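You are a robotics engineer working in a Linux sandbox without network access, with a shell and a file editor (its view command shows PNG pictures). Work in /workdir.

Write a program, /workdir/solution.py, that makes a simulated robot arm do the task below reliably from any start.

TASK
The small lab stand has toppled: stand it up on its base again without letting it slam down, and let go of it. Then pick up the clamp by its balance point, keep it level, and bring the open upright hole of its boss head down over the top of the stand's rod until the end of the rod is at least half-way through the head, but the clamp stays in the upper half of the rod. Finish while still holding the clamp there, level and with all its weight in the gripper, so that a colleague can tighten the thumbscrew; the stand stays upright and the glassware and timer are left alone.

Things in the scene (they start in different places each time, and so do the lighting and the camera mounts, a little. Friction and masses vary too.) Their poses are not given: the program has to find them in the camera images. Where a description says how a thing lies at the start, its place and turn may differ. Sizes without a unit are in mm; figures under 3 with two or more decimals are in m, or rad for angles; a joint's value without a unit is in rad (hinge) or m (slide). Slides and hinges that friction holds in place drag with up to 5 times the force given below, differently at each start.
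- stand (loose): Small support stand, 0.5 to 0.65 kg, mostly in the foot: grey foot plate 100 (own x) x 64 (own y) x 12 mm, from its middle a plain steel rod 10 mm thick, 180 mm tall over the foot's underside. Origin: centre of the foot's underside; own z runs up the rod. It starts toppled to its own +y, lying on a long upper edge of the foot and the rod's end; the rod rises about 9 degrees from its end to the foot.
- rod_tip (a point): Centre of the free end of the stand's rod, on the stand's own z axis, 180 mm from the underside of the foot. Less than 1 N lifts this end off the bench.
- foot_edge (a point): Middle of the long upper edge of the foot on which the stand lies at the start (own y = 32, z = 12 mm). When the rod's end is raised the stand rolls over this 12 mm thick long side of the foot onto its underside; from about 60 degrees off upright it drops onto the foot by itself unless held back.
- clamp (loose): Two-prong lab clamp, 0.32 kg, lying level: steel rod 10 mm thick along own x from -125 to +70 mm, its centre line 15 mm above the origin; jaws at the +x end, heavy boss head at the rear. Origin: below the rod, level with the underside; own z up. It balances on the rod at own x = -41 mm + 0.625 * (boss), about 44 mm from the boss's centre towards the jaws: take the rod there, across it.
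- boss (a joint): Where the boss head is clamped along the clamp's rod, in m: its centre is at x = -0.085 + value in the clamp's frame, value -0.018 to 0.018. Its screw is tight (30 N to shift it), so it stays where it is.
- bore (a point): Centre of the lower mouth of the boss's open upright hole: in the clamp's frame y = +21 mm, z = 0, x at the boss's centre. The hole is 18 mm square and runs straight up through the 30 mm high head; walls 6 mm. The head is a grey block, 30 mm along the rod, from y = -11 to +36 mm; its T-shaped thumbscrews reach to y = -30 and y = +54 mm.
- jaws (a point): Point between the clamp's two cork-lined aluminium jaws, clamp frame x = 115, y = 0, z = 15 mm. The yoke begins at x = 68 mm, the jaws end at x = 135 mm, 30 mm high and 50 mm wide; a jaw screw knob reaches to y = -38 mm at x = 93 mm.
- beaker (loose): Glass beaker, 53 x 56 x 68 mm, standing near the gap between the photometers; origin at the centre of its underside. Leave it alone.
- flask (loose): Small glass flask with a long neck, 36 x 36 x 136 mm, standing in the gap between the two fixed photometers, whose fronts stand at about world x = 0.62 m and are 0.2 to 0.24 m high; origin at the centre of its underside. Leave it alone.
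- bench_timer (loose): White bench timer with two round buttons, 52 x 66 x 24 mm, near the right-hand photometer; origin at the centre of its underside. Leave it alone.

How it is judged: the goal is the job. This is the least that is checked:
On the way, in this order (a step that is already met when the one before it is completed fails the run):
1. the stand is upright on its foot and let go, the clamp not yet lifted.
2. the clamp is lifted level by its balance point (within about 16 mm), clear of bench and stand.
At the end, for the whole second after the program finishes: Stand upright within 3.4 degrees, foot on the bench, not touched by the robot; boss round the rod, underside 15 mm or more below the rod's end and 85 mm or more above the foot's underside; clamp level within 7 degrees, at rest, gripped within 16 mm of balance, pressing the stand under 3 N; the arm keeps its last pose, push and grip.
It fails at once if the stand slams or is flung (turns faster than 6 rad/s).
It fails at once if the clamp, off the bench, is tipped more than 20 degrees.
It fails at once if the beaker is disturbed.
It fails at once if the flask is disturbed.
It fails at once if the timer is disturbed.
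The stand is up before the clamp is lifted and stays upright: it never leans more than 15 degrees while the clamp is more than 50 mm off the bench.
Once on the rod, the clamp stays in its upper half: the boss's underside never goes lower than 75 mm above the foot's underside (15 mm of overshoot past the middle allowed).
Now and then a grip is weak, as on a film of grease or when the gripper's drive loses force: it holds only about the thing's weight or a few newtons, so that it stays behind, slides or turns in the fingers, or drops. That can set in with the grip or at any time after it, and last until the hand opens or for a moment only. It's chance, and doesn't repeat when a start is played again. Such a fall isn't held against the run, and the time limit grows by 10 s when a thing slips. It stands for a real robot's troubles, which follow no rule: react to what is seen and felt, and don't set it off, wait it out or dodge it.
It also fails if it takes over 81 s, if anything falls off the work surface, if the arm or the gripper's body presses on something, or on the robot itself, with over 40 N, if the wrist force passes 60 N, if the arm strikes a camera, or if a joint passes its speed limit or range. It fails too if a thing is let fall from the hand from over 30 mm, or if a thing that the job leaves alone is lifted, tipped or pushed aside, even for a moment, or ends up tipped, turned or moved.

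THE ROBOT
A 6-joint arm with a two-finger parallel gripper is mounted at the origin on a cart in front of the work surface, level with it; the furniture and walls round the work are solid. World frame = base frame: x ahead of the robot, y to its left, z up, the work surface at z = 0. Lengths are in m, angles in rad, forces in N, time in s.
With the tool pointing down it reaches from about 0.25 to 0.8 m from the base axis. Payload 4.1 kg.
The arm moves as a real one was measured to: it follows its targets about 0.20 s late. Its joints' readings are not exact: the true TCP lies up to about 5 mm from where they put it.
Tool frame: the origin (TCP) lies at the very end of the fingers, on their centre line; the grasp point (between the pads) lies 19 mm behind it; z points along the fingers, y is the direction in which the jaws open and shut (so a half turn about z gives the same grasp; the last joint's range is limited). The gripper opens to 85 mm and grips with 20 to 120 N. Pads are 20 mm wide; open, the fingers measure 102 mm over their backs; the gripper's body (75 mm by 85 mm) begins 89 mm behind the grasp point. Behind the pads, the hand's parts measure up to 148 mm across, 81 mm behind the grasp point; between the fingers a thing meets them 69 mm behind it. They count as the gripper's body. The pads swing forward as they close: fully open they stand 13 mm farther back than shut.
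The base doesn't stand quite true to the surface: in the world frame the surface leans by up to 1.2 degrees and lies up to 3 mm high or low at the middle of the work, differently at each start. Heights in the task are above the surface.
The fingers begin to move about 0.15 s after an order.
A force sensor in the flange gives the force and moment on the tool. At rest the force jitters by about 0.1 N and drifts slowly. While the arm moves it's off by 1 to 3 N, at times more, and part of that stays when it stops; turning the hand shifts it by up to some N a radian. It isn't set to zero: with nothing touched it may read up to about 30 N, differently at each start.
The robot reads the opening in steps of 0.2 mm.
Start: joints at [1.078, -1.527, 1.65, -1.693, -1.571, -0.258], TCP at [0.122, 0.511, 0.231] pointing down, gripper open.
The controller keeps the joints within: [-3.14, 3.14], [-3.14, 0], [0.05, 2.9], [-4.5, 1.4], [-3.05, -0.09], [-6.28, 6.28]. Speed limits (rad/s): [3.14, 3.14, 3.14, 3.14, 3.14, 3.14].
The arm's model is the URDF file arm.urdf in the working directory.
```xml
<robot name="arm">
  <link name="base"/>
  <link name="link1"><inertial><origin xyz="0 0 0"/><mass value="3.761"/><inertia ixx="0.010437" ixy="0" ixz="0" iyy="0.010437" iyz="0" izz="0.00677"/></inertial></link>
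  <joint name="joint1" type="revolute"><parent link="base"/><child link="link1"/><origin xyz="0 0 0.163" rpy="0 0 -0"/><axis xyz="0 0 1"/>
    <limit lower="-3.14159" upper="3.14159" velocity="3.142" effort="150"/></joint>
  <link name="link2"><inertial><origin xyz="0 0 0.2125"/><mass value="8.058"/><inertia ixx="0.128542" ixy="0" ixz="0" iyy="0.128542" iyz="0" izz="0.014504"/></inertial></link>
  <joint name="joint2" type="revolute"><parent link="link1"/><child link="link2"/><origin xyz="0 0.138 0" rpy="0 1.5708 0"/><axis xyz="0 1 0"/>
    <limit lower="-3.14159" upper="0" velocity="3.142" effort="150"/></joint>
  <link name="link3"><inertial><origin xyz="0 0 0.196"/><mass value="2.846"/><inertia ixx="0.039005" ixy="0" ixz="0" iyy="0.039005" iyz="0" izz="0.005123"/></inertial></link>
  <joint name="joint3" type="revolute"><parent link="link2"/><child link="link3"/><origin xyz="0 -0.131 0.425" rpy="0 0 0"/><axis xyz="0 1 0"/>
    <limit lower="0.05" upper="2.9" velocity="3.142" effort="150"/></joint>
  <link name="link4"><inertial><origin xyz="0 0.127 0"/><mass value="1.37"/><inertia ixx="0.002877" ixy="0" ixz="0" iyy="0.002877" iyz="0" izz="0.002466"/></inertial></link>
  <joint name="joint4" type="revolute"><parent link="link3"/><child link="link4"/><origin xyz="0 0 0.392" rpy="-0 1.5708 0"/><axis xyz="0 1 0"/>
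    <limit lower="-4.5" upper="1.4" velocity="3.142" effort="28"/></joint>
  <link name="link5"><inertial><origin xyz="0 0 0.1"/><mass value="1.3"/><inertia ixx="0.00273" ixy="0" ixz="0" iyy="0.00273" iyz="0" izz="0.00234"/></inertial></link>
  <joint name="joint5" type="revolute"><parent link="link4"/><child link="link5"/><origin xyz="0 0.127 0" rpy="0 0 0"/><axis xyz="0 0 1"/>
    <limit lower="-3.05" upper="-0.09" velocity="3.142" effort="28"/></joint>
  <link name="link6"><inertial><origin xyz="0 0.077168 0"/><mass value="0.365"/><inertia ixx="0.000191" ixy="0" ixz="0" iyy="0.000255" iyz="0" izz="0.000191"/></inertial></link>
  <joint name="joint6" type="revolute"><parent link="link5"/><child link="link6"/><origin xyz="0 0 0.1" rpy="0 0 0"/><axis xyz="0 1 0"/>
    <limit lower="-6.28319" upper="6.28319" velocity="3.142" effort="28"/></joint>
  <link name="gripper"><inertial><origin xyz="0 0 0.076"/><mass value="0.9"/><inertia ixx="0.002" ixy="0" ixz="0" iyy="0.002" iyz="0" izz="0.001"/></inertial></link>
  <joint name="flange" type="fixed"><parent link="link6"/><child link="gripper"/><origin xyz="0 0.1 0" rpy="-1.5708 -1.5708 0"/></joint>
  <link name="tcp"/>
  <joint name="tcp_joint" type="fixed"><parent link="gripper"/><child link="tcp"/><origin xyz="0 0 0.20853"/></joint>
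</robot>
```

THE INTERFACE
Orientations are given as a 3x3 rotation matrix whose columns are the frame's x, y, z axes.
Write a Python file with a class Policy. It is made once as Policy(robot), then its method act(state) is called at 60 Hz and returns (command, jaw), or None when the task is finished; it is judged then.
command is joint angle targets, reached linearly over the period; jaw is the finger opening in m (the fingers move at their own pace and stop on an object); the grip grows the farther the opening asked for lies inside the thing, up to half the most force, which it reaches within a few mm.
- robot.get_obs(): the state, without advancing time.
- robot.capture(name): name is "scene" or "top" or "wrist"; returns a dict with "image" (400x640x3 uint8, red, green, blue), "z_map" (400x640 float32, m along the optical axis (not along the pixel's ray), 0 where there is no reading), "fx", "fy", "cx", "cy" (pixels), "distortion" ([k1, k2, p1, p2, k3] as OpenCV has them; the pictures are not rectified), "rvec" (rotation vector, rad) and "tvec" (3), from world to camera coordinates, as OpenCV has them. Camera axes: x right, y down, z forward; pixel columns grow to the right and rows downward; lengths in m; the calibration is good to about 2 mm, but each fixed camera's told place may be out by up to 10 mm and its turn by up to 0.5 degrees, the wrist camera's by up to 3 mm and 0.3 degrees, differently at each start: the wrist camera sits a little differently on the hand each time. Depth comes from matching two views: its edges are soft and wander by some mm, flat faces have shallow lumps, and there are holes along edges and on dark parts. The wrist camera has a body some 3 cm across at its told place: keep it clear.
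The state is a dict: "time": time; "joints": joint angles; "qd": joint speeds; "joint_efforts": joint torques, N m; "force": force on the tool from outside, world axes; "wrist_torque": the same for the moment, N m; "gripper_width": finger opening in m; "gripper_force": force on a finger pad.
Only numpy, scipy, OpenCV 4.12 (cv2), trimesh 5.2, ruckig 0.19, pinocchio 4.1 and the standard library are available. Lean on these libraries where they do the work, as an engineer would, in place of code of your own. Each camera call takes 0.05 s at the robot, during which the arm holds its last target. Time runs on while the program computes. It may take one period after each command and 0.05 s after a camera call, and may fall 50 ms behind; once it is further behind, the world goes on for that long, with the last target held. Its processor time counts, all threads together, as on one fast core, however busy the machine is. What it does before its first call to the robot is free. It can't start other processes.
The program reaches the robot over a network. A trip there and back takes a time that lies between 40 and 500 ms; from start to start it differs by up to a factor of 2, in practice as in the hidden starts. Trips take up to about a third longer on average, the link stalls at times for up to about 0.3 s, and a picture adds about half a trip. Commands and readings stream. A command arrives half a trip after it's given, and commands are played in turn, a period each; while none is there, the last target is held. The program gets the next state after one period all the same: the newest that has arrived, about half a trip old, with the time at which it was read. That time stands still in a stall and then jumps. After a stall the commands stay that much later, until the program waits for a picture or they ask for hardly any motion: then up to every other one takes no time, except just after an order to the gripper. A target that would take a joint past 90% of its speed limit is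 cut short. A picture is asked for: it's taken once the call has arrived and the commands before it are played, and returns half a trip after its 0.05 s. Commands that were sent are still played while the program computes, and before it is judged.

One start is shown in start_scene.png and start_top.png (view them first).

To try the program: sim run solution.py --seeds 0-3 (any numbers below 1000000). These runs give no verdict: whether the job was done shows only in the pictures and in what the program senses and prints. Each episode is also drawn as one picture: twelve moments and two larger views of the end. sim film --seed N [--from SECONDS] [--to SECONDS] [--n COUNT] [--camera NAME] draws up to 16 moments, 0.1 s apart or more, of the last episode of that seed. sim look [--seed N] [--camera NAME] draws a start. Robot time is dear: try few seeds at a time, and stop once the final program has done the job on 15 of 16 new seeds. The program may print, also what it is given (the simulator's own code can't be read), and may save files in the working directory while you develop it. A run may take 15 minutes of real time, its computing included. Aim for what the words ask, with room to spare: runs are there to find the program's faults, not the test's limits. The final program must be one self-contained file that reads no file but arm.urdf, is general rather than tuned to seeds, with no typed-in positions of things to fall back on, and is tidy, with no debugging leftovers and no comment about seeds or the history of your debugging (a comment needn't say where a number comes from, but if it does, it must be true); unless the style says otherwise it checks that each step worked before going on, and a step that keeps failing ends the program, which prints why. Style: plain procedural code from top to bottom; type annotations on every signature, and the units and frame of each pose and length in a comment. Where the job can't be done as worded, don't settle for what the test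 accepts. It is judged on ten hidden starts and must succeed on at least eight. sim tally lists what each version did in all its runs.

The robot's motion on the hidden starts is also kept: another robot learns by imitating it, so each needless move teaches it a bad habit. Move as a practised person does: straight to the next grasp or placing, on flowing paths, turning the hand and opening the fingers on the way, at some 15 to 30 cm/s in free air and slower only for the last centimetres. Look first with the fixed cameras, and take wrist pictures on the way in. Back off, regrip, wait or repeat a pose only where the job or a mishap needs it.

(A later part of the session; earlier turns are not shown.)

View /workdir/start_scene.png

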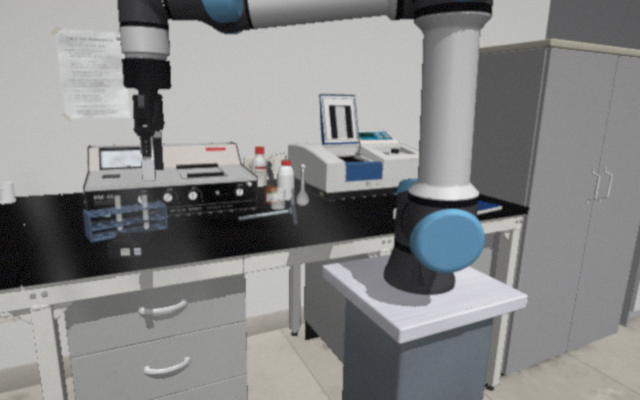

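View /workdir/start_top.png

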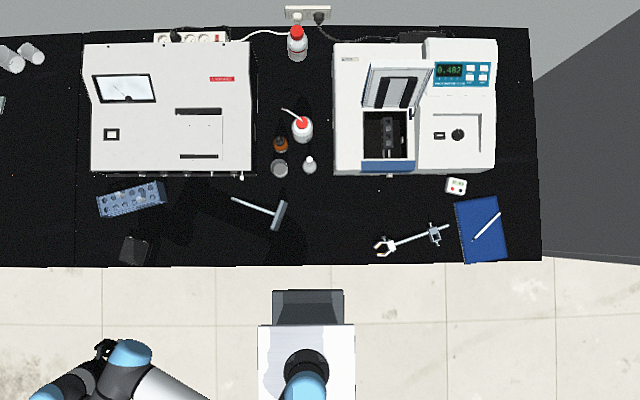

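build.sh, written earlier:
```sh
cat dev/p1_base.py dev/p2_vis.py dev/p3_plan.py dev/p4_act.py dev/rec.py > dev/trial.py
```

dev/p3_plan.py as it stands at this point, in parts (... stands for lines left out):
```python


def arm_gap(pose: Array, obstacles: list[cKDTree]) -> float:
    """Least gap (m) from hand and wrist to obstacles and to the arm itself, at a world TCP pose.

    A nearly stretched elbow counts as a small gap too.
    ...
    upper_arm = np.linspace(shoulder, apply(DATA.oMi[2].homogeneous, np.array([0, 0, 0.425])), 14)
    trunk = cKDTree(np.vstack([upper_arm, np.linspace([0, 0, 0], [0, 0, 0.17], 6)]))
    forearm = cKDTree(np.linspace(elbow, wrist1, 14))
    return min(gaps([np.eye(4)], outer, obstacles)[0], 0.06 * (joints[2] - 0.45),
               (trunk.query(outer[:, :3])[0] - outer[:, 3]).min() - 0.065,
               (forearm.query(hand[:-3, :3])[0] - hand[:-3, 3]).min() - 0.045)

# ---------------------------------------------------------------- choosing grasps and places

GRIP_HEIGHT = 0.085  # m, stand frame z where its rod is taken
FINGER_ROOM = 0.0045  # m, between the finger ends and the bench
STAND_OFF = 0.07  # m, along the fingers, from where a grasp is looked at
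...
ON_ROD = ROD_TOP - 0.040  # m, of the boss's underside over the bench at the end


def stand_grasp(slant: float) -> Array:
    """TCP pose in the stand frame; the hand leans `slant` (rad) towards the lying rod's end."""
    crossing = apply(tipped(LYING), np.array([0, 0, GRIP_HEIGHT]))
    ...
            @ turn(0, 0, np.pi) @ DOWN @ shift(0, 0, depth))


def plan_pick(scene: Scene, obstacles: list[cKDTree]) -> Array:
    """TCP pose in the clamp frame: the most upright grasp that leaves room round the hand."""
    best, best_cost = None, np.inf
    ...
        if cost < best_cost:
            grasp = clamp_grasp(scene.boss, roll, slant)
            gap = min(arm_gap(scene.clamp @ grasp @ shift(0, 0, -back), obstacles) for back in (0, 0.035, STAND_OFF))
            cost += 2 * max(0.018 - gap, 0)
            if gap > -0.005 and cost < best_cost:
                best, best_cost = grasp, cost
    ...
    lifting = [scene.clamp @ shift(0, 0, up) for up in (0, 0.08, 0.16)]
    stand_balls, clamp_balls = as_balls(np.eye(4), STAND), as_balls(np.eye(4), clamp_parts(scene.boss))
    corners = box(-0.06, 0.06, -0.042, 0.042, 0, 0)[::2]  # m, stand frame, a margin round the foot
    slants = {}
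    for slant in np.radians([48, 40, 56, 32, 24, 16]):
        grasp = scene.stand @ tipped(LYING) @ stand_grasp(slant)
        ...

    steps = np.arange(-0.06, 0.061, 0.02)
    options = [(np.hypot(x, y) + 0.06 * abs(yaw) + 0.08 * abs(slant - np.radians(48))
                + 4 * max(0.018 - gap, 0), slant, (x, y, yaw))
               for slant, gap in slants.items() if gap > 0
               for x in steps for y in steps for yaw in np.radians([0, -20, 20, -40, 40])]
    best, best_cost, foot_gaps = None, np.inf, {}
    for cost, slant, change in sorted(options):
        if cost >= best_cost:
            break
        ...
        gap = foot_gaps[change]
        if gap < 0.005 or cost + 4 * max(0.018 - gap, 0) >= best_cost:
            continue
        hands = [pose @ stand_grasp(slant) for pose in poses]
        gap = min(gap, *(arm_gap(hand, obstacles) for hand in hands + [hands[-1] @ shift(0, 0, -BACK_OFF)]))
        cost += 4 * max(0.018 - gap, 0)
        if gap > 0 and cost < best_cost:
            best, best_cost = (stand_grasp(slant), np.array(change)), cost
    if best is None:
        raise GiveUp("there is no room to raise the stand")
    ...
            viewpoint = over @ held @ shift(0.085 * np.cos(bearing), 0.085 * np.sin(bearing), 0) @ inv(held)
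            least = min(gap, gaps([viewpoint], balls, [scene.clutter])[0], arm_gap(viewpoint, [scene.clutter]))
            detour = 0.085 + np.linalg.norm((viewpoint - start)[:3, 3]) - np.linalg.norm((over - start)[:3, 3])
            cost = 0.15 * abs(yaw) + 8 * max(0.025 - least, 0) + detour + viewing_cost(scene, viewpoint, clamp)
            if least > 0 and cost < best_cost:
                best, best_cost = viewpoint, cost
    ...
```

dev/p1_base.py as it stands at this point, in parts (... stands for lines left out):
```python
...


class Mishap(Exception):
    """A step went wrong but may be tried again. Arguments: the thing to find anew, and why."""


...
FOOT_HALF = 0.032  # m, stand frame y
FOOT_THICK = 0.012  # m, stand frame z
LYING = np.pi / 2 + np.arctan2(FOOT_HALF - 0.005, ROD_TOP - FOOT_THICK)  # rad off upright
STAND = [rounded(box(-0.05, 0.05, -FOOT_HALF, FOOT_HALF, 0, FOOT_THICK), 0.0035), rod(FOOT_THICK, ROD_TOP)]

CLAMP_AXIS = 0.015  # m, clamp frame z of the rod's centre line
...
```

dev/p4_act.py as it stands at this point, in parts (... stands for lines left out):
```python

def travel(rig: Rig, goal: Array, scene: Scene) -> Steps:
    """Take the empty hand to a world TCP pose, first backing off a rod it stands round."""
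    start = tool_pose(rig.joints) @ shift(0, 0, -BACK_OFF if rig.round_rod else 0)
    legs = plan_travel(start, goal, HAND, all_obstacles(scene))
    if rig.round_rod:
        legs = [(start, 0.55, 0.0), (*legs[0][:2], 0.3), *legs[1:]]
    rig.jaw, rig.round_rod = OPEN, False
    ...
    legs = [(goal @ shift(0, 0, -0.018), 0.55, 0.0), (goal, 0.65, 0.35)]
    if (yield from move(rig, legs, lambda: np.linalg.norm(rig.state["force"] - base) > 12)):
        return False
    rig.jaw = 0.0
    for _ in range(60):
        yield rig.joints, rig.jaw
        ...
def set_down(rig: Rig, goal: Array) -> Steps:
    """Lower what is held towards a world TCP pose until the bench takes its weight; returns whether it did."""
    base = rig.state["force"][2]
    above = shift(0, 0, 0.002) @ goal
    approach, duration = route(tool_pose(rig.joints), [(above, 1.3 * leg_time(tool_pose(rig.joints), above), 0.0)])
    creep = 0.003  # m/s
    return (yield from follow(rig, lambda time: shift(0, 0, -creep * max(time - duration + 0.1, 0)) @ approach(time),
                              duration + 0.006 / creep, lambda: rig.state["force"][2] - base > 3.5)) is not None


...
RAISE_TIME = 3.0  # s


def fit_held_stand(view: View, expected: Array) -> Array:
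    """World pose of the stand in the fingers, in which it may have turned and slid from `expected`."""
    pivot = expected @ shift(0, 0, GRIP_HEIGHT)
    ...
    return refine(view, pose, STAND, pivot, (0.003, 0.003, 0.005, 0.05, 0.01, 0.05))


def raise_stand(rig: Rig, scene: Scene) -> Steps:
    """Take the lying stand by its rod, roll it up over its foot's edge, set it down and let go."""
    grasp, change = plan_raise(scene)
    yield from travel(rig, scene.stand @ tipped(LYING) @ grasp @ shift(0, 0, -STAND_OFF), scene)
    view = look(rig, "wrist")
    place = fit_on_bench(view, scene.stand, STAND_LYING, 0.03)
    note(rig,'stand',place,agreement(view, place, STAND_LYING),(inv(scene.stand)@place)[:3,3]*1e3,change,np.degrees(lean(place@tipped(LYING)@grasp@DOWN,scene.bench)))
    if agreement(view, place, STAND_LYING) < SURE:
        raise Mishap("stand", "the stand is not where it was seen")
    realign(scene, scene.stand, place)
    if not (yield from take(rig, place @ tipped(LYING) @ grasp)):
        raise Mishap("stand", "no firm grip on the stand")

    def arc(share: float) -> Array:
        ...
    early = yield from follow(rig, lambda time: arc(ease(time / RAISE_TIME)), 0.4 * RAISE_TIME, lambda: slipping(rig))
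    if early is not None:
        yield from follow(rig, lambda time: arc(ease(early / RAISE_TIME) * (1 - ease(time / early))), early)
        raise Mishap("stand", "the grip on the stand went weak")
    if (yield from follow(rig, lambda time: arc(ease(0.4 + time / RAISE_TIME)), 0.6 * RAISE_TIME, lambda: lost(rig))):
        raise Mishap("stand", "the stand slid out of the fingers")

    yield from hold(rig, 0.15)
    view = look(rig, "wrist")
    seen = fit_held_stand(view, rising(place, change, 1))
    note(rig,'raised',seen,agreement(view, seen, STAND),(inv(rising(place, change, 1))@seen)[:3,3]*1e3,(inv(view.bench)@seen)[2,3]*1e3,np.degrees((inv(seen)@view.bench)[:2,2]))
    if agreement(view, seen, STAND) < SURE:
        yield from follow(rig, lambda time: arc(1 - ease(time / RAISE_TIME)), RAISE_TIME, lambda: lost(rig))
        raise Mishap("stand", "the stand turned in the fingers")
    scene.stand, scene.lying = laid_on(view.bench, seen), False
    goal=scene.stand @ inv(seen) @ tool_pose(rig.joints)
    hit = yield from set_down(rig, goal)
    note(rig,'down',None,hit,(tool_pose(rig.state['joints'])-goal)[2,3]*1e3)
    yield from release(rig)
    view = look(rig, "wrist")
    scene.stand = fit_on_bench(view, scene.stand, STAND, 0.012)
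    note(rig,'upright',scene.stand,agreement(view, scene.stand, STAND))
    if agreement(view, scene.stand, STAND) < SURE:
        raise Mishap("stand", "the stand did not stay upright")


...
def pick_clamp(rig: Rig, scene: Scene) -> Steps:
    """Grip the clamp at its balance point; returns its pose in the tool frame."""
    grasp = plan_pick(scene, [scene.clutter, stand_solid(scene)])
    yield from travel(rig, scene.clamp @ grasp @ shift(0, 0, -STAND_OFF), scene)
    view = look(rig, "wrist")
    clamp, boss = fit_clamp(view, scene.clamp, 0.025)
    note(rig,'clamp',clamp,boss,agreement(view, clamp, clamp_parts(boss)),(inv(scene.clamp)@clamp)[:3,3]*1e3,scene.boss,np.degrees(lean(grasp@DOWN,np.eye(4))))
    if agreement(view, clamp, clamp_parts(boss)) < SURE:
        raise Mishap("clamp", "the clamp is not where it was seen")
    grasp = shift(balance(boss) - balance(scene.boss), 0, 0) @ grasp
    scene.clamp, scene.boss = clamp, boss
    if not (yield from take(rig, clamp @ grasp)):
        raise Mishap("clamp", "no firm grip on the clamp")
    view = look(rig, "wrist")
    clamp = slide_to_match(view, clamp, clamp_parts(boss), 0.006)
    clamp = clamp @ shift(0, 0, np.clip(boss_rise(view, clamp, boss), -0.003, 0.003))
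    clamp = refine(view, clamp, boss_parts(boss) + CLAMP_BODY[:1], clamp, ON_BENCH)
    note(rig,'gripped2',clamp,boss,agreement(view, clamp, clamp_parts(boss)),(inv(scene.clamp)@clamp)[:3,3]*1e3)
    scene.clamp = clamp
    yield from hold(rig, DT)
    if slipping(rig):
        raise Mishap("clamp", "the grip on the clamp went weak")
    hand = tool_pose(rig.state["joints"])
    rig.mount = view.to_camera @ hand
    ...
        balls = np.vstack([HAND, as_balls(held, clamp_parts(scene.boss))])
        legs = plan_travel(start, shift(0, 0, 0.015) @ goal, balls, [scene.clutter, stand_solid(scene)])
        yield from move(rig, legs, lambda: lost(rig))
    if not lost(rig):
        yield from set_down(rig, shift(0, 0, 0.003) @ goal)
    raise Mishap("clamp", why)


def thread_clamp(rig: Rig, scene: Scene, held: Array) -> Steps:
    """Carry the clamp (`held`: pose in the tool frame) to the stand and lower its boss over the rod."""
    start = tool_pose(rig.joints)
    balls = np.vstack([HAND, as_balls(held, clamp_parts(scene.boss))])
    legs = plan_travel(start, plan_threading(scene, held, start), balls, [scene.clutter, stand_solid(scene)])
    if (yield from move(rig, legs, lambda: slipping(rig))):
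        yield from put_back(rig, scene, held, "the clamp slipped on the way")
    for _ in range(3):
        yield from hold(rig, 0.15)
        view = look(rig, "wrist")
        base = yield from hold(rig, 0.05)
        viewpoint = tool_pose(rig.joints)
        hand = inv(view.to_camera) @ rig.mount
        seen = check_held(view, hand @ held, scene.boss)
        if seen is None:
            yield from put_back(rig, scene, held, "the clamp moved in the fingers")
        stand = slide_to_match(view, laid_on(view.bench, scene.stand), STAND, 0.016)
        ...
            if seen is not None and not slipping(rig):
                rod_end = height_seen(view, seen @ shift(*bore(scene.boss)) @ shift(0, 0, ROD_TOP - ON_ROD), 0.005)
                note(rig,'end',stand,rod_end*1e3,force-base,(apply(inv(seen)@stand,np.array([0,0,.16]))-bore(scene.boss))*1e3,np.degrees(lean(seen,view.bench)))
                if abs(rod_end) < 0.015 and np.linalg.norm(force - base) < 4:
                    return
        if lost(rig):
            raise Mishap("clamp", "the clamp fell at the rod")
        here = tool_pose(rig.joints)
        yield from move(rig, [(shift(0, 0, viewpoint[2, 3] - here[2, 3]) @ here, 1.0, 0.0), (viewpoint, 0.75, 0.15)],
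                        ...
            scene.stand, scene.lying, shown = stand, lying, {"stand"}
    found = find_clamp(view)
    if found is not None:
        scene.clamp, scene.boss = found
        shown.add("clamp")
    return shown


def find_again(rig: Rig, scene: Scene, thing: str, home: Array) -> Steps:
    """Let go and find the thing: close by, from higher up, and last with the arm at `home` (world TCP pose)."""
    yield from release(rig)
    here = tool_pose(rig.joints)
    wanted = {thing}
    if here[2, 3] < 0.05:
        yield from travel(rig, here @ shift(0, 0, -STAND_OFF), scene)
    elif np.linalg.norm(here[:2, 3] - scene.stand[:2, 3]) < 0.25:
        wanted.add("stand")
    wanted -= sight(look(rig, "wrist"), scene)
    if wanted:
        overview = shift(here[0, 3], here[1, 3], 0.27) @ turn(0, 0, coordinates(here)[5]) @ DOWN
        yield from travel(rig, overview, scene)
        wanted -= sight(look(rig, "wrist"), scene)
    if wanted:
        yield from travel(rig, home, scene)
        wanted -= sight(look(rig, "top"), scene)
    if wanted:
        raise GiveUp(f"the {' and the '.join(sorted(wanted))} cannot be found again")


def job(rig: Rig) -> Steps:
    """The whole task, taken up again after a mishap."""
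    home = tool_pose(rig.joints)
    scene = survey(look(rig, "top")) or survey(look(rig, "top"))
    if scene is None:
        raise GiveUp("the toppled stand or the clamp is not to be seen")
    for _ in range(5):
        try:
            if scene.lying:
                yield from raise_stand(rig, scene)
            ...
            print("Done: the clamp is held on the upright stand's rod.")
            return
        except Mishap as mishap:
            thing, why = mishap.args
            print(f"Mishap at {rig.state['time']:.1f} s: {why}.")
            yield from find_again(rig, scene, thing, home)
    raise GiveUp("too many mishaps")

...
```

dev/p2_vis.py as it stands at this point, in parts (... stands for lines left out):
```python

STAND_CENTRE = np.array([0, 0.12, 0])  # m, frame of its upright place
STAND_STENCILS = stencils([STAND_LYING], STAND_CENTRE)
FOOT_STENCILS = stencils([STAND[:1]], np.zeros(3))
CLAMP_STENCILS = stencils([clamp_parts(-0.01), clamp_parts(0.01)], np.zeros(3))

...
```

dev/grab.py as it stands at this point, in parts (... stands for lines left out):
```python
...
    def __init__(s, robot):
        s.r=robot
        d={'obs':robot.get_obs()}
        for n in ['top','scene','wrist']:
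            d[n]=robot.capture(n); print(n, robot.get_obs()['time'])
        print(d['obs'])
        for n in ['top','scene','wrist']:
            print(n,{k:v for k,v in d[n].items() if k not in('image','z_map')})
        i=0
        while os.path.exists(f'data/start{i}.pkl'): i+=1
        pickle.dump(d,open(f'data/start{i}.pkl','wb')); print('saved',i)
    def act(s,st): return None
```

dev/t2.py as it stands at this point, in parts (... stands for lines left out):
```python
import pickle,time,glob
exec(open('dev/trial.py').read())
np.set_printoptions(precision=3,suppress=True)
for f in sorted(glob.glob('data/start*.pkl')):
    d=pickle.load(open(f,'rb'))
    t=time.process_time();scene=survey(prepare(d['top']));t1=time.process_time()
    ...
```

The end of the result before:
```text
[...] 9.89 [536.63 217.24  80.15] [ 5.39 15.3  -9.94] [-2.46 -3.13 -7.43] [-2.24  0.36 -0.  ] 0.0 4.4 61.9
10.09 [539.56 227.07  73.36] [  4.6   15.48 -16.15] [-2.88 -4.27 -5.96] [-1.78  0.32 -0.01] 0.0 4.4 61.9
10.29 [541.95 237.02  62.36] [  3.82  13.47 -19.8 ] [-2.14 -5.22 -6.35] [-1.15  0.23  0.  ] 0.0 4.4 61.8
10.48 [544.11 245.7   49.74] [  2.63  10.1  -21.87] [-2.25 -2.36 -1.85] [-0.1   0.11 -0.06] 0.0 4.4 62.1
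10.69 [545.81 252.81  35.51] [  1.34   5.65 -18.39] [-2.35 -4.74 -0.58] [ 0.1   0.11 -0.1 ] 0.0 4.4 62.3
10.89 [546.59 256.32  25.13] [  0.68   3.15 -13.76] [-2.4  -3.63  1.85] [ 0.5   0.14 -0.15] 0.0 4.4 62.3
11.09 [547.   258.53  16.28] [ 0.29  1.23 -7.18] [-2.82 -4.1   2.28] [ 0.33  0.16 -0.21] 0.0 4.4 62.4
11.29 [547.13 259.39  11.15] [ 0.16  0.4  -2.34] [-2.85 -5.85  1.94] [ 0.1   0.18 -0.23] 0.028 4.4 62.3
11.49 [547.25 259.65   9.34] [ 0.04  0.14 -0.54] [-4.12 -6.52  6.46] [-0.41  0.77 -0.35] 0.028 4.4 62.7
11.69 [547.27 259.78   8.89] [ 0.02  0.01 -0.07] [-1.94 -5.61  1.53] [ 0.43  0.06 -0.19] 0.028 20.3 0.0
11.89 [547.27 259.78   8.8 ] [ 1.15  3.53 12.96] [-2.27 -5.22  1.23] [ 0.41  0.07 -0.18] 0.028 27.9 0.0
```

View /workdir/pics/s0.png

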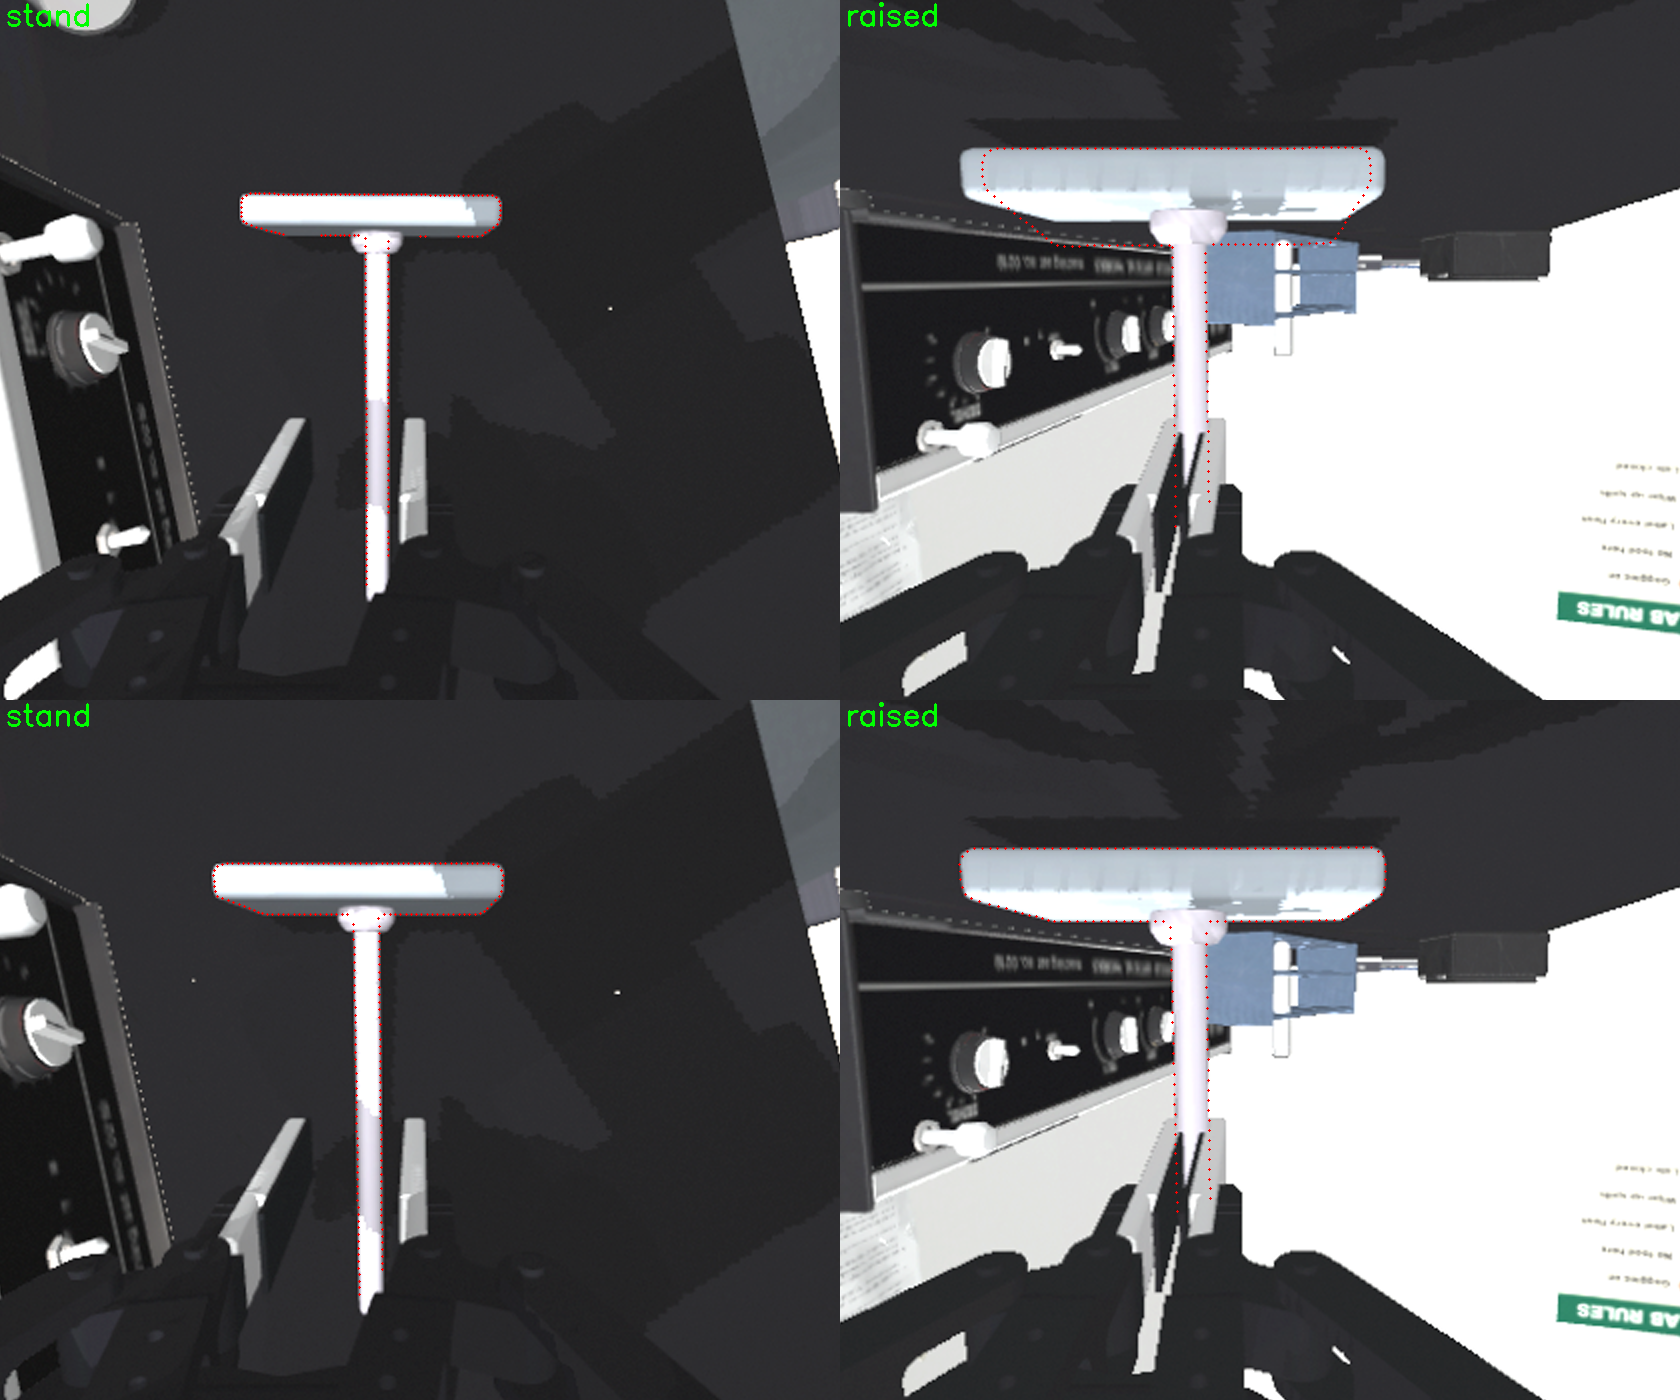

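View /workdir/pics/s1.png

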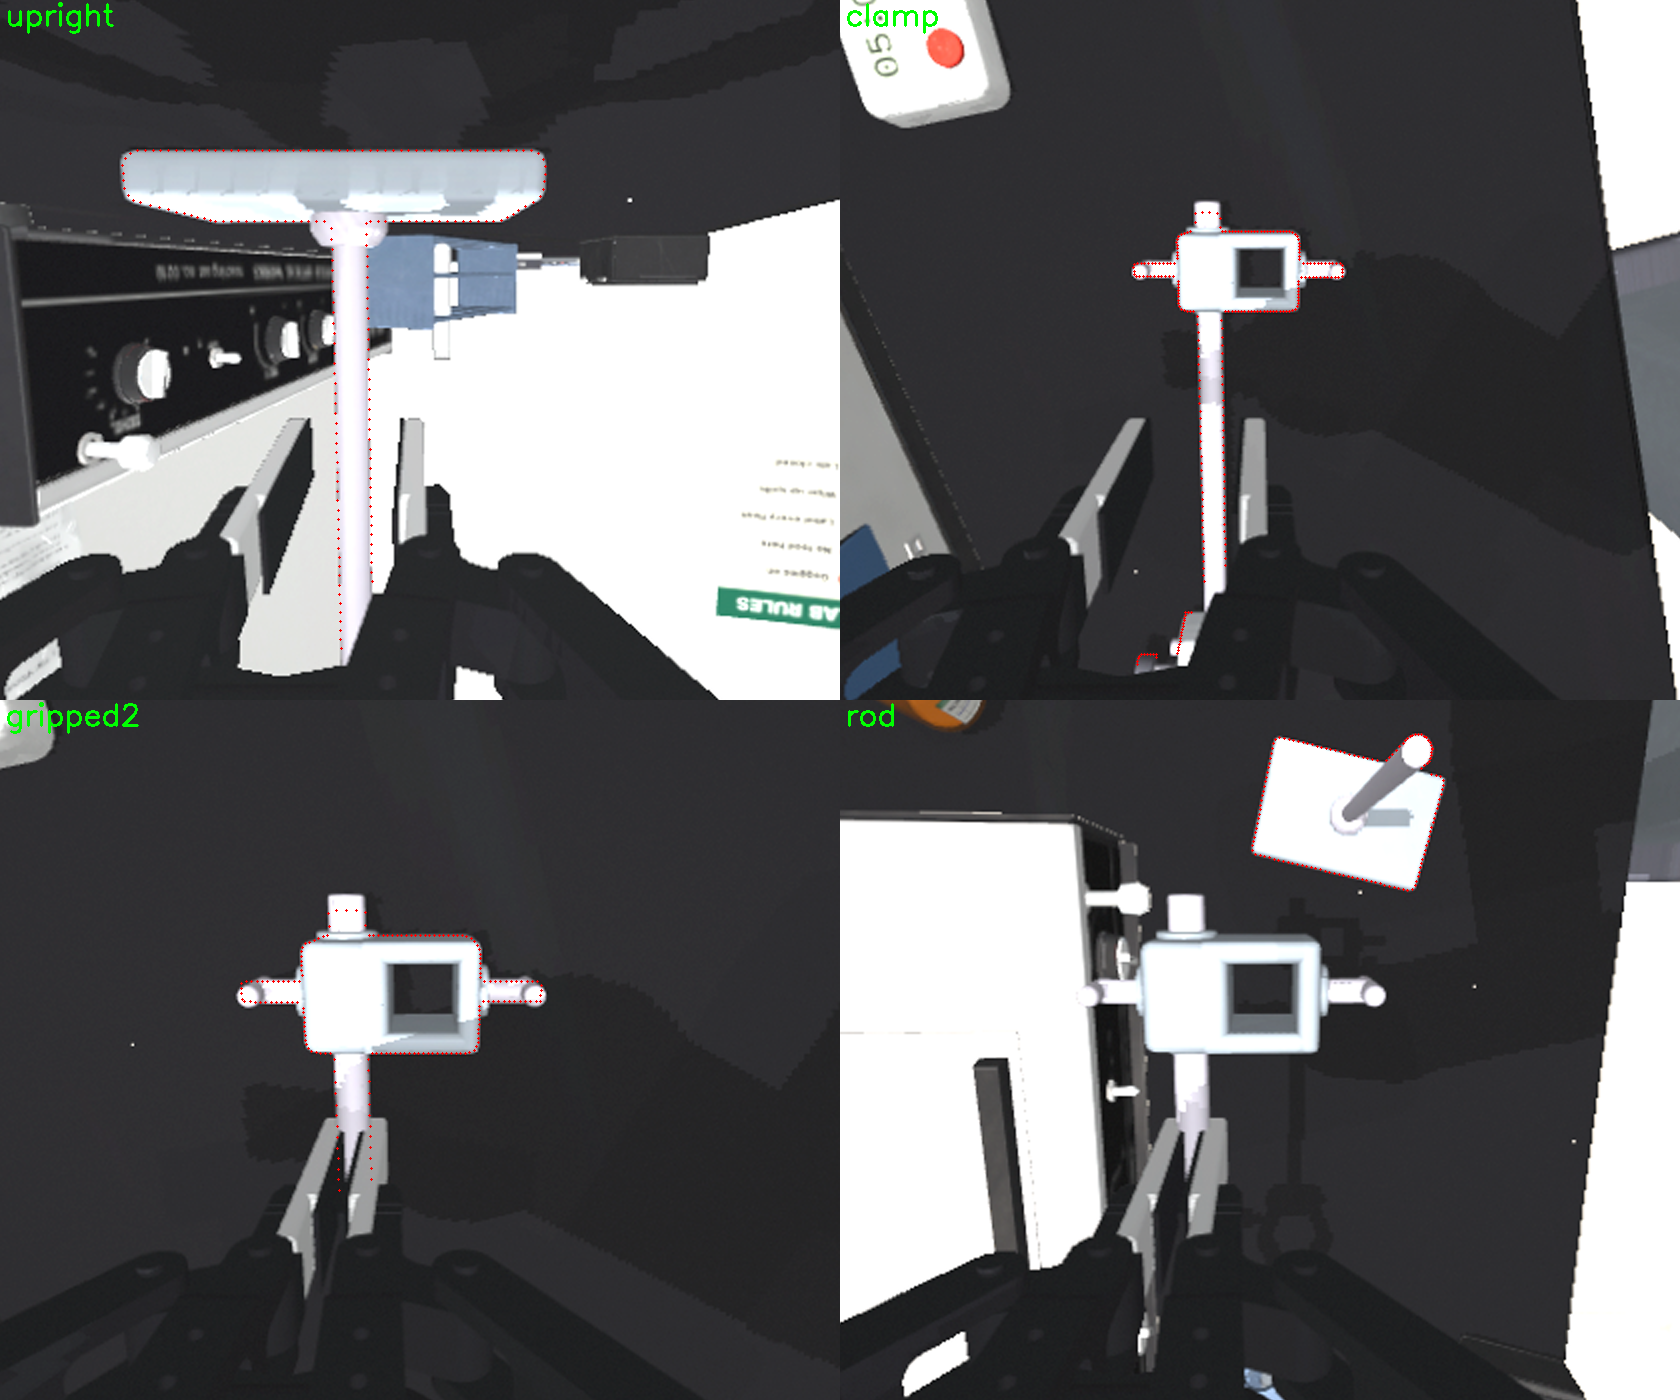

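```bash
cd /workdir; python - <<'E'
exec(open('dev/ed.py').read())
f='dev/p3_plan.py'
between(f,'def stand_grasp','def plan_pick','''def reach_in(pose: Array) -> Array:
    """A TCP pose on a rod's centre line (frame with the bench at z = 0), pushed as deep as the bench allows."""
    dip = 0.011 * abs(pose[2, 0]) + max((OPEN / 2 + 0.0085) * abs(pose[2, 1]) - 0.003, 0)  # m, of a finger's corner
    return pose @ shift(0, 0, max(pose[2, 3] - FINGER_ROOM - dip, 0.006) / -pose[2, 2])


def stand_grasp(roll: float, slant: float) -> Array:
    """TCP pose in the stand frame, with the camera on the foot's side.

    On the lying stand the hand leans by `roll` (rad) about the rod and by `slant` (rad) towards its end.
    """
    crossing = apply(tipped(LYING), np.array([0, 0, GRIP_HEIGHT]))
    pose = shift(*crossing) @ turn(*roll * tipped(LYING)[:3, 2]) @ turn(-slant, 0, 0) @ turn(0, 0, -np.pi / 2) @ DOWN
    return inv(tipped(LYING)) @ reach_in(pose)


def clamp_grasp(boss: float, roll: float, slant: float) -> Array:
    """TCP pose in the clamp frame, across the balance point with the camera on the boss's side.

    The hand leans by `roll` (rad) about the clamp's rod and by `slant` (rad) towards its jaws.
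    """
    return reach_in(shift(balance(boss), 0, CLAMP_AXIS) @ turn(roll, 0, 0) @ turn(0, slant, 0) @ turn(0, 0, np.pi) @ DOWN)


''')
between(f,'    slants = {}','    best, best_cost, foot_gaps','''    steps = np.arange(-3, 4) * 0.02
    options = []
    for roll, slant in [(r, s) for r in (0, 0.25, -0.25) for s in np.radians([48, 40, 56, 32, 24])]:
        hand = scene.stand @ tipped(LYING) @ stand_grasp(roll, slant)
        gap = min(arm_gap(hand @ shift(0, 0, -back), obstacles) for back in (0, STAND_OFF))
        cost = 0.08 * abs(roll) + 0.08 * abs(slant - np.radians(48)) + 4 * max(ROOM - gap, 0)
        if gap > 0:
            options += [(cost + np.hypot(x, y) + 0.06 * abs(yaw), (roll, slant), (x, y, yaw))
                        for x in steps for y in steps for yaw in np.radians([0, -20, 20, -40, 40])]
''')
sub(f,[("for cost, slant, change in sorted","for cost, leaning, change in sorted"),
("        hands = [pose @ stand_grasp(slant) for pose in poses]","        grasp = stand_grasp(*leaning)\n        hands = [pose @ grasp for pose in poses]"),
("(stand_grasp(slant), np.array(change))","(grasp, np.array(change))"),
("0.018 - gap","ROOM - gap"),("0.025 - least","ROOM - least"),
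("GRIP_HEIGHT = ","ROOM = 0.02  # m, gap to obstacles that is sought\nGRIP_HEIGHT = "),
("0.06 * (joints[2] - 0.45),","0.06 * (joints[2] - 0.45), (outer[10:, 2] - outer[10:, 3]).min(),"),
("to obstacles and to the arm itself","to obstacles, the bench and the arm itself"),
])
sub('dev/p1_base.py',[("Arguments: the thing to find anew, and why.","Arguments: why, and the thing to search for, if any.")])
f='dev/p4_act.py'
between(f,'def take','    rig.jaw = 0.0','''def go_before(rig: Rig, grasp: Array, scene: Scene) -> Steps:
    """Travel to just short of a grasp (world TCP pose), unless the hand is already lined up with it."""
    offset = inv(grasp) @ tool_pose(rig.joints)
    if np.hypot(*offset[:2, 3]) > 0.008 or offset[2, 3] < -STAND_OFF or np.trace(offset[:3, :3]) < 2.99:
        yield from travel(rig, grasp @ shift(0, 0, -STAND_OFF), scene)


def take(rig: Rig, grasp: Array) -> Steps:
    """Close in on a grasp (world TCP pose) and shut the fingers; returns whether they hold a rod firmly."""
    base = rig.state["force"]
    rig.round_rod = True
    if np.linalg.norm((grasp - tool_pose(rig.joints))[:3, 3]) > 0.025:
        legs = [(grasp @ shift(0, 0, -0.018), 0.55, 0.0), (grasp, 0.65, 0.35)]
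    else:
        legs = [(grasp, 0.5, 0.0)]
    if (yield from move(rig, legs, lambda: np.linalg.norm(rig.state["force"] - base) > 12)):
        yield from travel_back
''')
between(f,'def fit_held_stand','def raise_stand','''def fit_held_stand(view: View, expected: Array) -> Array | None:
    """World pose of the stand in the fingers, in which it may have turned from the expected world pose."""
    for angle in np.radians([0, 4, -4, 8, -8, 13, -13]):
        pivot = expected @ shift(0, 0, GRIP_HEIGHT) @ turn(angle, 0, 0)
        guesses = [pivot @ shift(x, 0, -GRIP_HEIGHT - slide) for x in (-0.002, 0, 0.002) for slide in (-0.003, 0, 0.003, 0.006)]
        pose = max(guesses, key=lambda guess: agreement(view, guess, FOOT))
        pose = refine(view, pose, STAND, pivot, (0.003, 0.003, 0.005, 0.05, 0.01, 0.05))
        if agreement(view, pose, FOOT) > SURE:
            return pose
    return None


''')
sub(f,[
("        yield from travel_back\n","""        yield from move(rig, [(grasp @ shift(0, 0, -STAND_OFF), 0.7, 0.0)])
        return False
"""),
("travel(rig, scene.stand @ tipped(LYING) @ grasp @ shift(0, 0, -STAND_OFF), scene)","go_before(rig, scene.stand @ tipped(LYING) @ grasp, scene)"),
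('Mishap("stand", "the stand is not where it was seen")','Mishap("the stand is not where it was seen", "stand")'),
('Mishap("stand", "no firm grip on the stand")','Mishap("no firm grip on the stand", None)'),
('Mishap("stand", "the grip on the stand went weak")','Mishap("the grip on the stand went weak", None)'),
('        raise Mishap("stand", "the stand slid out of the fingers")','        raise Mishap("the stand slid out of the fingers", "stand")'),
('Mishap("stand", "the stand turned in the fingers")','Mishap("the stand turned in the fingers", "stand")'),
('Mishap("stand", "the stand did not stay upright")','Mishap("the stand did not stay upright", "stand")'),
("    note(rig,'raised',seen,agreement(view, seen, STAND)","    if seen is not None: note(rig,'raised',seen,agreement(view, seen, FOOT)"),
("if agreement(view, seen, STAND) < SURE:","if seen is None:"),
("agreement(view, scene.stand, STAND)","agreement(view, scene.stand, FOOT)"),
("travel(rig, scene.clamp @ grasp @ shift(0, 0, -STAND_OFF), scene)","go_before(rig, scene.clamp @ grasp, scene)"),
("    clamp, boss = fit_clamp(view, scene.clamp, 0.025)\n","    boss = scene.boss\n    clamp = fit_on_bench(view, scene.clamp, clamp_parts(boss), 0.025)\n"),
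('Mishap("clamp", "the clamp is not where it was seen")','Mishap("the clamp is not where it was seen", "clamp")'),
("""    grasp = shift(balance(boss) - balance(scene.boss), 0, 0) @ grasp
    scene.clamp, scene.boss = clamp, boss
""","    scene.clamp = clamp\n"),
('Mishap("clamp", "no firm grip on the clamp")','Mishap("no firm grip on the clamp", None)'),
('Mishap("clamp", "the grip on the clamp went weak")','Mishap("the grip on the clamp went weak", None)'),
('Mishap("clamp", "the clamp fell at the rod")','Mishap("the clamp fell at the rod", "clamp")'),
('''    if not lost(rig):
        yield from set_down(rig, shift(0, 0, 0.003) @ goal)
    raise Mishap("clamp", why)''','''    if not lost(rig) and start[2, 3] > goal[2, 3] + 0.004:
        yield from set_down(rig, shift(0, 0, 0.004) @ goal)
    near = np.linalg.norm((tool_pose(rig.joints) - goal)[:3, 3]) < STAND_OFF
    raise Mishap(why, None if near else "clamp")'''),
("    above = shift(0, 0, 0.002) @ goal\n    approach, duration = route(tool_pose(rig.joints), [(above, 1.3 * leg_time(tool_pose(rig.joints), above), 0.0)])",
 "    start = tool_pose(rig.joints)\n    above = shift(0, 0, min(start[2, 3] - goal[2, 3], 0.0015)) @ goal\n    approach, duration = route(start, [(above, 1.3 * leg_time(start, above), 0.0)])"),
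("0.006 / creep","0.005 / creep"),
('''        yield from hold(rig, 0.15)
        view = look(rig, "wrist")
        base''','''        yield from hold(rig, 0.05)
        view = look(rig, "wrist")
        base'''),
("abs(rod_end) < 0.015","abs(rod_end) < 0.007"),
("        scene.clamp, scene.boss = found\n","        scene.clamp = found[0] @ shift(found[1] - scene.boss, 0, 0)\n"),
('''            thing, why = mishap.args''','''            why, missing = mishap.args'''),
('''            yield from find_again(rig, scene, thing, home)''','''            yield from release(rig)
            if missing:
                yield from find_again(rig, scene, missing, home)'''),
("for _ in range(5):\n        try","for _ in range(6):\n        try"),
])
between(f,'def find_again','def job','''def find_again(rig: Rig, scene: Scene, thing: str, home: Array) -> Steps:
    """Search for a thing: from here, from higher up, and last with the arm at `home` (world TCP pose)."""
    here = tool_pose(rig.joints)
    wanted = {thing}
    if here[2, 3] > 0.06 and np.linalg.norm(here[:2, 3] - scene.stand[:2, 3]) < 0.25:
        wanted.add("stand")  # a falling clamp may have knocked it over
    if "stand" in wanted:
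        scene.lying = False  # until it is seen, keep clear of where it would stand
    behind = here @ shift(0, 0, -BACK_OFF)
    overview = shift(behind[0, 3], behind[1, 3], 0.26) @ turn(0, 0, coordinates(here)[5]) @ DOWN
    for viewpoint, camera in ((None, "wrist"), (overview, "wrist"), (home, "top")):
        if viewpoint is not None:
            yield from travel(rig, viewpoint, scene)
        wanted -= sight(look(rig, camera), scene)
        if not wanted:
            break
    else:
        raise GiveUp(f"the {' and the '.join(sorted(wanted))} cannot be found again")
    if not scene.lying and np.linalg.norm(apply(inv(scene.stand) @ scene.clamp, bore(scene.boss))[:2]) < 0.015:
        raise GiveUp("the clamp has slid down the stand's rod")


''')
sub('dev/p1_base.py',[("STAND = [rounded(box(-0.05, 0.05, -FOOT_HALF, FOOT_HALF, 0, FOOT_THICK), 0.0035), rod(FOOT_THICK, ROD_TOP)]","FOOT = [rounded(box(-0.05, 0.05, -FOOT_HALF, FOOT_HALF, 0, FOOT_THICK), 0.0035)]  # m, stand frame\nSTAND = FOOT + [rod(FOOT_THICK, ROD_TOP)]")])
sub('dev/p2_vis.py',[("[STAND[:1]]","[FOOT]")])
sub('dev/grab.py',[("['top','scene','wrist']","['top']"),("        print(d['obs'])\n",""),("print(n,{k:v for k,v in d[n].items() if k not in('image','z_map')})","pass"),("; print(n, robot.get_obs()['time'])",""),("""        i=0
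        while os.path.exists(f'data/start{i}.pkl'): i+=1
""","        i=time.time_ns()//1000%10**8\n")])
E
sh dev/build.sh; sim run dev/grab.py --seeds 100-123 | grep -c saved
cat > dev/t2.py <<'E'
import pickle,time,glob
exec(open('dev/trial.py').read())
np.set_printoptions(precision=2,suppress=True,linewidth=200)
for f in sorted(glob.glob('data/start*.pkl')):
  try:
    d=pickle.load(open(f,'rb'))
    t=time.process_time();v=prepare(d['top']);scene=survey(v);t1=time.process_time()
    ag=np.array([agreement(v,scene.stand,STAND_LYING),agreement(v,scene.clamp,clamp_parts(scene.boss))])
    g,ch=plan_raise(scene);ob=all_obstacles(scene);ob2=[ob[0],ob[2]]
    q=d['obs']['joints'];G=scene.stand @ tipped(LYING) @ g
    legs=plan_travel(tool_pose(q), G @ shift(0, 0, -STAND_OFF), HAND, ob);t2=time.process_time()
    place=scene.stand;scene.stand=rising(place,ch,1);scene.lying=False
    cg=plan_pick(scene,[scene.clutter,stand_solid(scene)]);st=scene.clamp@cg;ex=scene.stand@g@shift(0,0,-.04)
    l3=plan_travel(ex,st@shift(0,0,-.07),HAND,all_obstacles(scene));t3=time.process_time()
    lk=plan_threading(scene,inv(cg),st)
    l2=plan_travel(st,lk,np.vstack([HAND, as_balls(inv(cg), clamp_parts(scene.boss))]),[scene.clutter, stand_solid(scene)]);t4=time.process_time()
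    vm=0;gm=[];Ts=[]
    for p,T in [route(tool_pose(q),legs),(lambda t:rising(place,ch,ease(t/3))@g,3),route(ex,l3),route(st,l2)]:
        Q=[solve_joints(p(0),q)];Ts.append(T)
        for tt in np.arange(0,T,DT): Q.append(solve_joints(p(tt),Q[-1]))
        q=Q[-1];vm=max(vm,np.abs(np.diff(Q,axis=0)).max()*60);gm.append(min(arm_gap(p(tt),[scene.clutter]) for tt in np.linspace(0,T,30))*1e3)
    print(f[10:-4],ag,place[:2,3],st[:2,3],ch,'lean',round(np.degrees(lean(G@DOWN,scene.bench))),round(G[2,1],1),round(np.degrees(lean(cg@DOWN,np.eye(4)))),'yaw',round(difference(st,lk)[5],1),'v',round(vm,1),np.round(gm),np.round(Ts,1),np.array([t1-t,t2-t1,t3-t2,t4-t3]))
  except Exception as e: print(f,repr(e))
E
python dev/t2.py
```

```text
24
0 [0.94 0.92] [0.42 0.06] [ 0.5  -0.17] [0.   0.   0.35] lean 48 0.0 0 yaw 0.0 v 1.6 [ 3. 25. 35. 35.] [3.3 3.  1.5 1.9] [0.79 0.2  0.04 0.15]
1 [0.99 0.94] [ 0.46 -0.34] [0.53 0.13] [0. 0. 0.] lean 40 -0.0 0 yaw 0.0 v 1.1 [19. 28. 28. 35.] [4.4 3.  3.3 2.7] [0.55 0.14 0.15 0.22]
2 [0.98 0.95] [ 0.47 -0.37] [0.56 0.2 ] [ 0.    0.   -0.35] lean 48 0.0 15 yaw 0.0 v 1.8 [35. 33.  9. 25.] [4.4 3.  3.8 2.7] [0.75 0.3  0.26 0.08]
3 [1.   0.92] [0.43 0.03] [ 0.56 -0.21] [0. 0. 0.] lean 50 -0.2 15 yaw 0.0 v 1.6 [-1. 22. 35. 28.] [3.9 3.  1.7 2. ] [0.76 0.13 0.03 0.09]
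38394024 [0.98 0.93] [ 0.53 -0.34] [0.47 0.17] [0. 0. 0.] lean 50 -0.3 0 yaw -0.0 v 1.5 [35. 33. 13. 35.] [4.4 3.  3.4 2.4] [0.63 0.19 0.21 0.07]
39434622 [0.89 0.92] [0.53 0.21] [ 0.56 -0.28] [ 0.    0.   -0.35] lean 24 -0.0 8 yaw 0.0 v 1.4 [26. 26. 35. 27.] [2.7 3.  2.7 3.6] [0.66 0.16 0.05 0.21]
39985541 [0.98 0.93] [ 0.5 -0.3] [0.47 0.02] [0. 0. 0.] lean 48 -0.0 0 yaw 0.3 v 1.4 [33. 35. 24. 35.] [4.1 3.  2.5 1.6] [0.82 0.18 0.32 0.1 ]
4 [0.96 0.94] [ 0.53 -0.4 ] [0.46 0.09] [-0.02  0.04  0.  ] lean 48 0.0 0 yaw 0.5 v 1.3 [22. 24. 10. 35.] [4.7 3.  3.2 2.3] [0.82 0.28 0.25 0.12]
40426770 [0.8  0.89] [0.56 0.27] [ 0.51 -0.34] [-0.02  0.    0.  ] lean 28 -0.2 0 yaw 0.0 v 1.5 [15.  8. 22. 35.] [2.8 3.  3.2 3.9] [0.75 0.17 0.04 0.2 ]
47412790 [1.   0.94] [0.43 0.21] [ 0.46 -0.21] [0. 0. 0.] lean 40 0.0 0 yaw 0.0 v 1.6 [14. 32. 35. 35.] [3.2 3.  2.4 3. ] [0.6  0.13 0.04 0.18]
5 [0.99 0.93] [0.46 0.18] [ 0.46 -0.29] [0. 0. 0.] lean 32 0.0 0 yaw -0.0 v 1.5 [17. 19. 32. 35.] [2.9 3.  2.6 3.5] [0.84 0.17 0.04 0.29]
50160620 [0.96 0.92] [0.57 0.27] [ 0.51 -0.23] [-0.04  0.    0.  ] lean 28 -0.2 0 yaw 0.0 v 1.4 [17. 19. 20. 35.] [2.7 3.  2.6 3.4] [0.61 0.34 0.04 0.21]
50246793 [0.98 0.92] [ 0.5  -0.27] [0.49 0.19] [0. 0. 0.] lean 32 -0.0 0 yaw 0.3 v 1.3 [28. 34. 31. 35.] [4.1 3.  3.2 2.1] [0.82 0.17 0.31 0.1 ]
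51377305 [0.99 0.92] [0.52 0.07] [ 0.44 -0.31] [0. 0. 0.] lean 28 -0.2 0 yaw 0.0 v 1.3 [28. 24. 21. 35.] [2.7 3.  2.2 3.1] [0.83 0.18 0.04 0.16]
data/start56637497.pkl GiveUp('there is no room to raise the stand')
59584982 [0.98 0.94] [ 0.45 -0.18] [0.56 0.16] [0. 0. 0.] lean 40 -0.0 15 yaw -0.0 v 1.4 [24. 35. 35. 15.] [3.5 3.  2.6 1.6] [0.7  0.18 0.25 0.07]
6 [0.86 0.91] [0.52 0.14] [ 0.53 -0.34] [0. 0. 0.] lean 28 -0.2 0 yaw 0.3 v 1.5 [20. 20. 35. 35.] [3.2 3.  2.6 3.5] [0.67 0.15 0.03 0.14]
60513398 [0.98 0.94] [ 0.48 -0.29] [0.44 0.08] [0. 0. 0.] lean 48 -0.0 0 yaw 0.0 v 1.1 [20. 35. 30. 35.] [4.  3.  2.8 1.9] [0.68 0.2  0.27 0.11]
61835319 [1.   0.94] [0.53 0.01] [ 0.53 -0.24] [0. 0. 0.] lean 35 -0.2 0 yaw -0.0 v 1.3 [12. 18. 27. 35.] [3.  3.  1.7 2.3] [0.55 0.49 0.06 0.17]
65452848 [0.99 0.92] [0.42 0.11] [ 0.44 -0.28] [0.   0.02 0.  ] lean 50 0.2 0 yaw 0.0 v 1.7 [ 6. 21. 35. 35.] [2.9 3.  2.3 2.8] [0.62 0.15 0.04 0.15]
68383138 [0.89 0.92] [0.56 0.21] [ 0.49 -0.13] [0. 0. 0.] lean 32 0.0 0 yaw 0.0 v 1.5 [16. 16. 24. 35.] [2.9 3.  2.  2.8] [0.6  0.16 0.03 0.16]
68727721 [0.98 0.94] [ 0.55 -0.3 ] [0.45 0.  ] [-0.02  0.    0.  ] lean 50 -0.2 0 yaw 0.3 v 1.1 [30. 30. 34. 35.] [4.2 3.  2.4 1.5] [0.66 0.16 0.22 0.08]
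7 [0.98 0.93] [ 0.5  -0.14] [0.43 0.19] [0. 0. 0.] lean 32 -0.0 0 yaw 0.0 v 1.1 [19. 24. 35. 35.] [3.6 3.  2.9 1.6] [0.48 0.17 0.36 0.09]
71926642 [0.97 0.94] [ 0.47 -0.38] [0.5  0.06] [0. 0. 0.] lean 56 0.0 0 yaw -0.0 v 1.6 [35. 32.  8. 35.] [4.4 3.  3.1 2. ] [0.51 0.14 0.21 0.09]
74246830 [0.9  0.87] [0.5  0.09] [ 0.52 -0.35] [ 0.    0.   -0.35] lean 24 -0.0 0 yaw 0.0 v 1.3 [33. 30. 32. 32.] [2.6 3.  2.4 3.1] [0.81 0.28 0.06 0.2 ]
77332143 [1.   0.94] [0.42 0.23] [ 0.51 -0.24] [0. 0. 0.] lean 40 0.0 0 yaw 0.0 v 1.7 [11. 20. 35. 35.] [2.9 3.  2.6 3. ] [0.8  0.19 0.04 0.15]
data/start78624066.pkl GiveUp('there is no room to raise the stand')
81926940 [0.92 0.93] [0.49 0.28] [ 0.48 -0.19] [0. 0. 0.] lean 32 -0.0 0 yaw 0.0 v 1.6 [19. 22. 35. 35.] [2.9 3.  2.6 3.2] [0.77 0.17 0.04 0.14]
83875848 [0.98 0.94] [0.44 0.19] [ 0.59 -0.27] [0. 0. 0.] lean 24 0.0 15 yaw 0.0 v 1.5 [25. 19. 28.  0.] [2.7 3.  2.6 3. ] [0.46 0.25 0.11 0.14]
86353935 [0.89 0.92] [0.52 0.01] [ 0.44 -0.21] [0.   0.04 0.  ] lean 24 0.0 0 yaw 0.0 v 1.2 [26. 23. 24. 35.] [3.1 3.  1.8 2.8] [0.54 0.15 0.02 0.27]
87556646 [0.92 0.91] [0.4  0.02] [ 0.51 -0.32] [0.02 0.   0.  ] lean 24 0.0 0 yaw -0.0 v 1.3 [27. 26. 35. 35.] [3.  3.  2.  2.4] [0.81 0.17 0.04 0.15]
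90809403 [0.97 0.94] [ 0.52 -0.25] [0.57 0.23] [0. 0. 0.] lean 35 -0.2 8 yaw -0.0 v 1.0 [17. 23. 35. 20.] [4.1 3.  3.3 2.2] [0.83 0.17 0.23 0.06]
```

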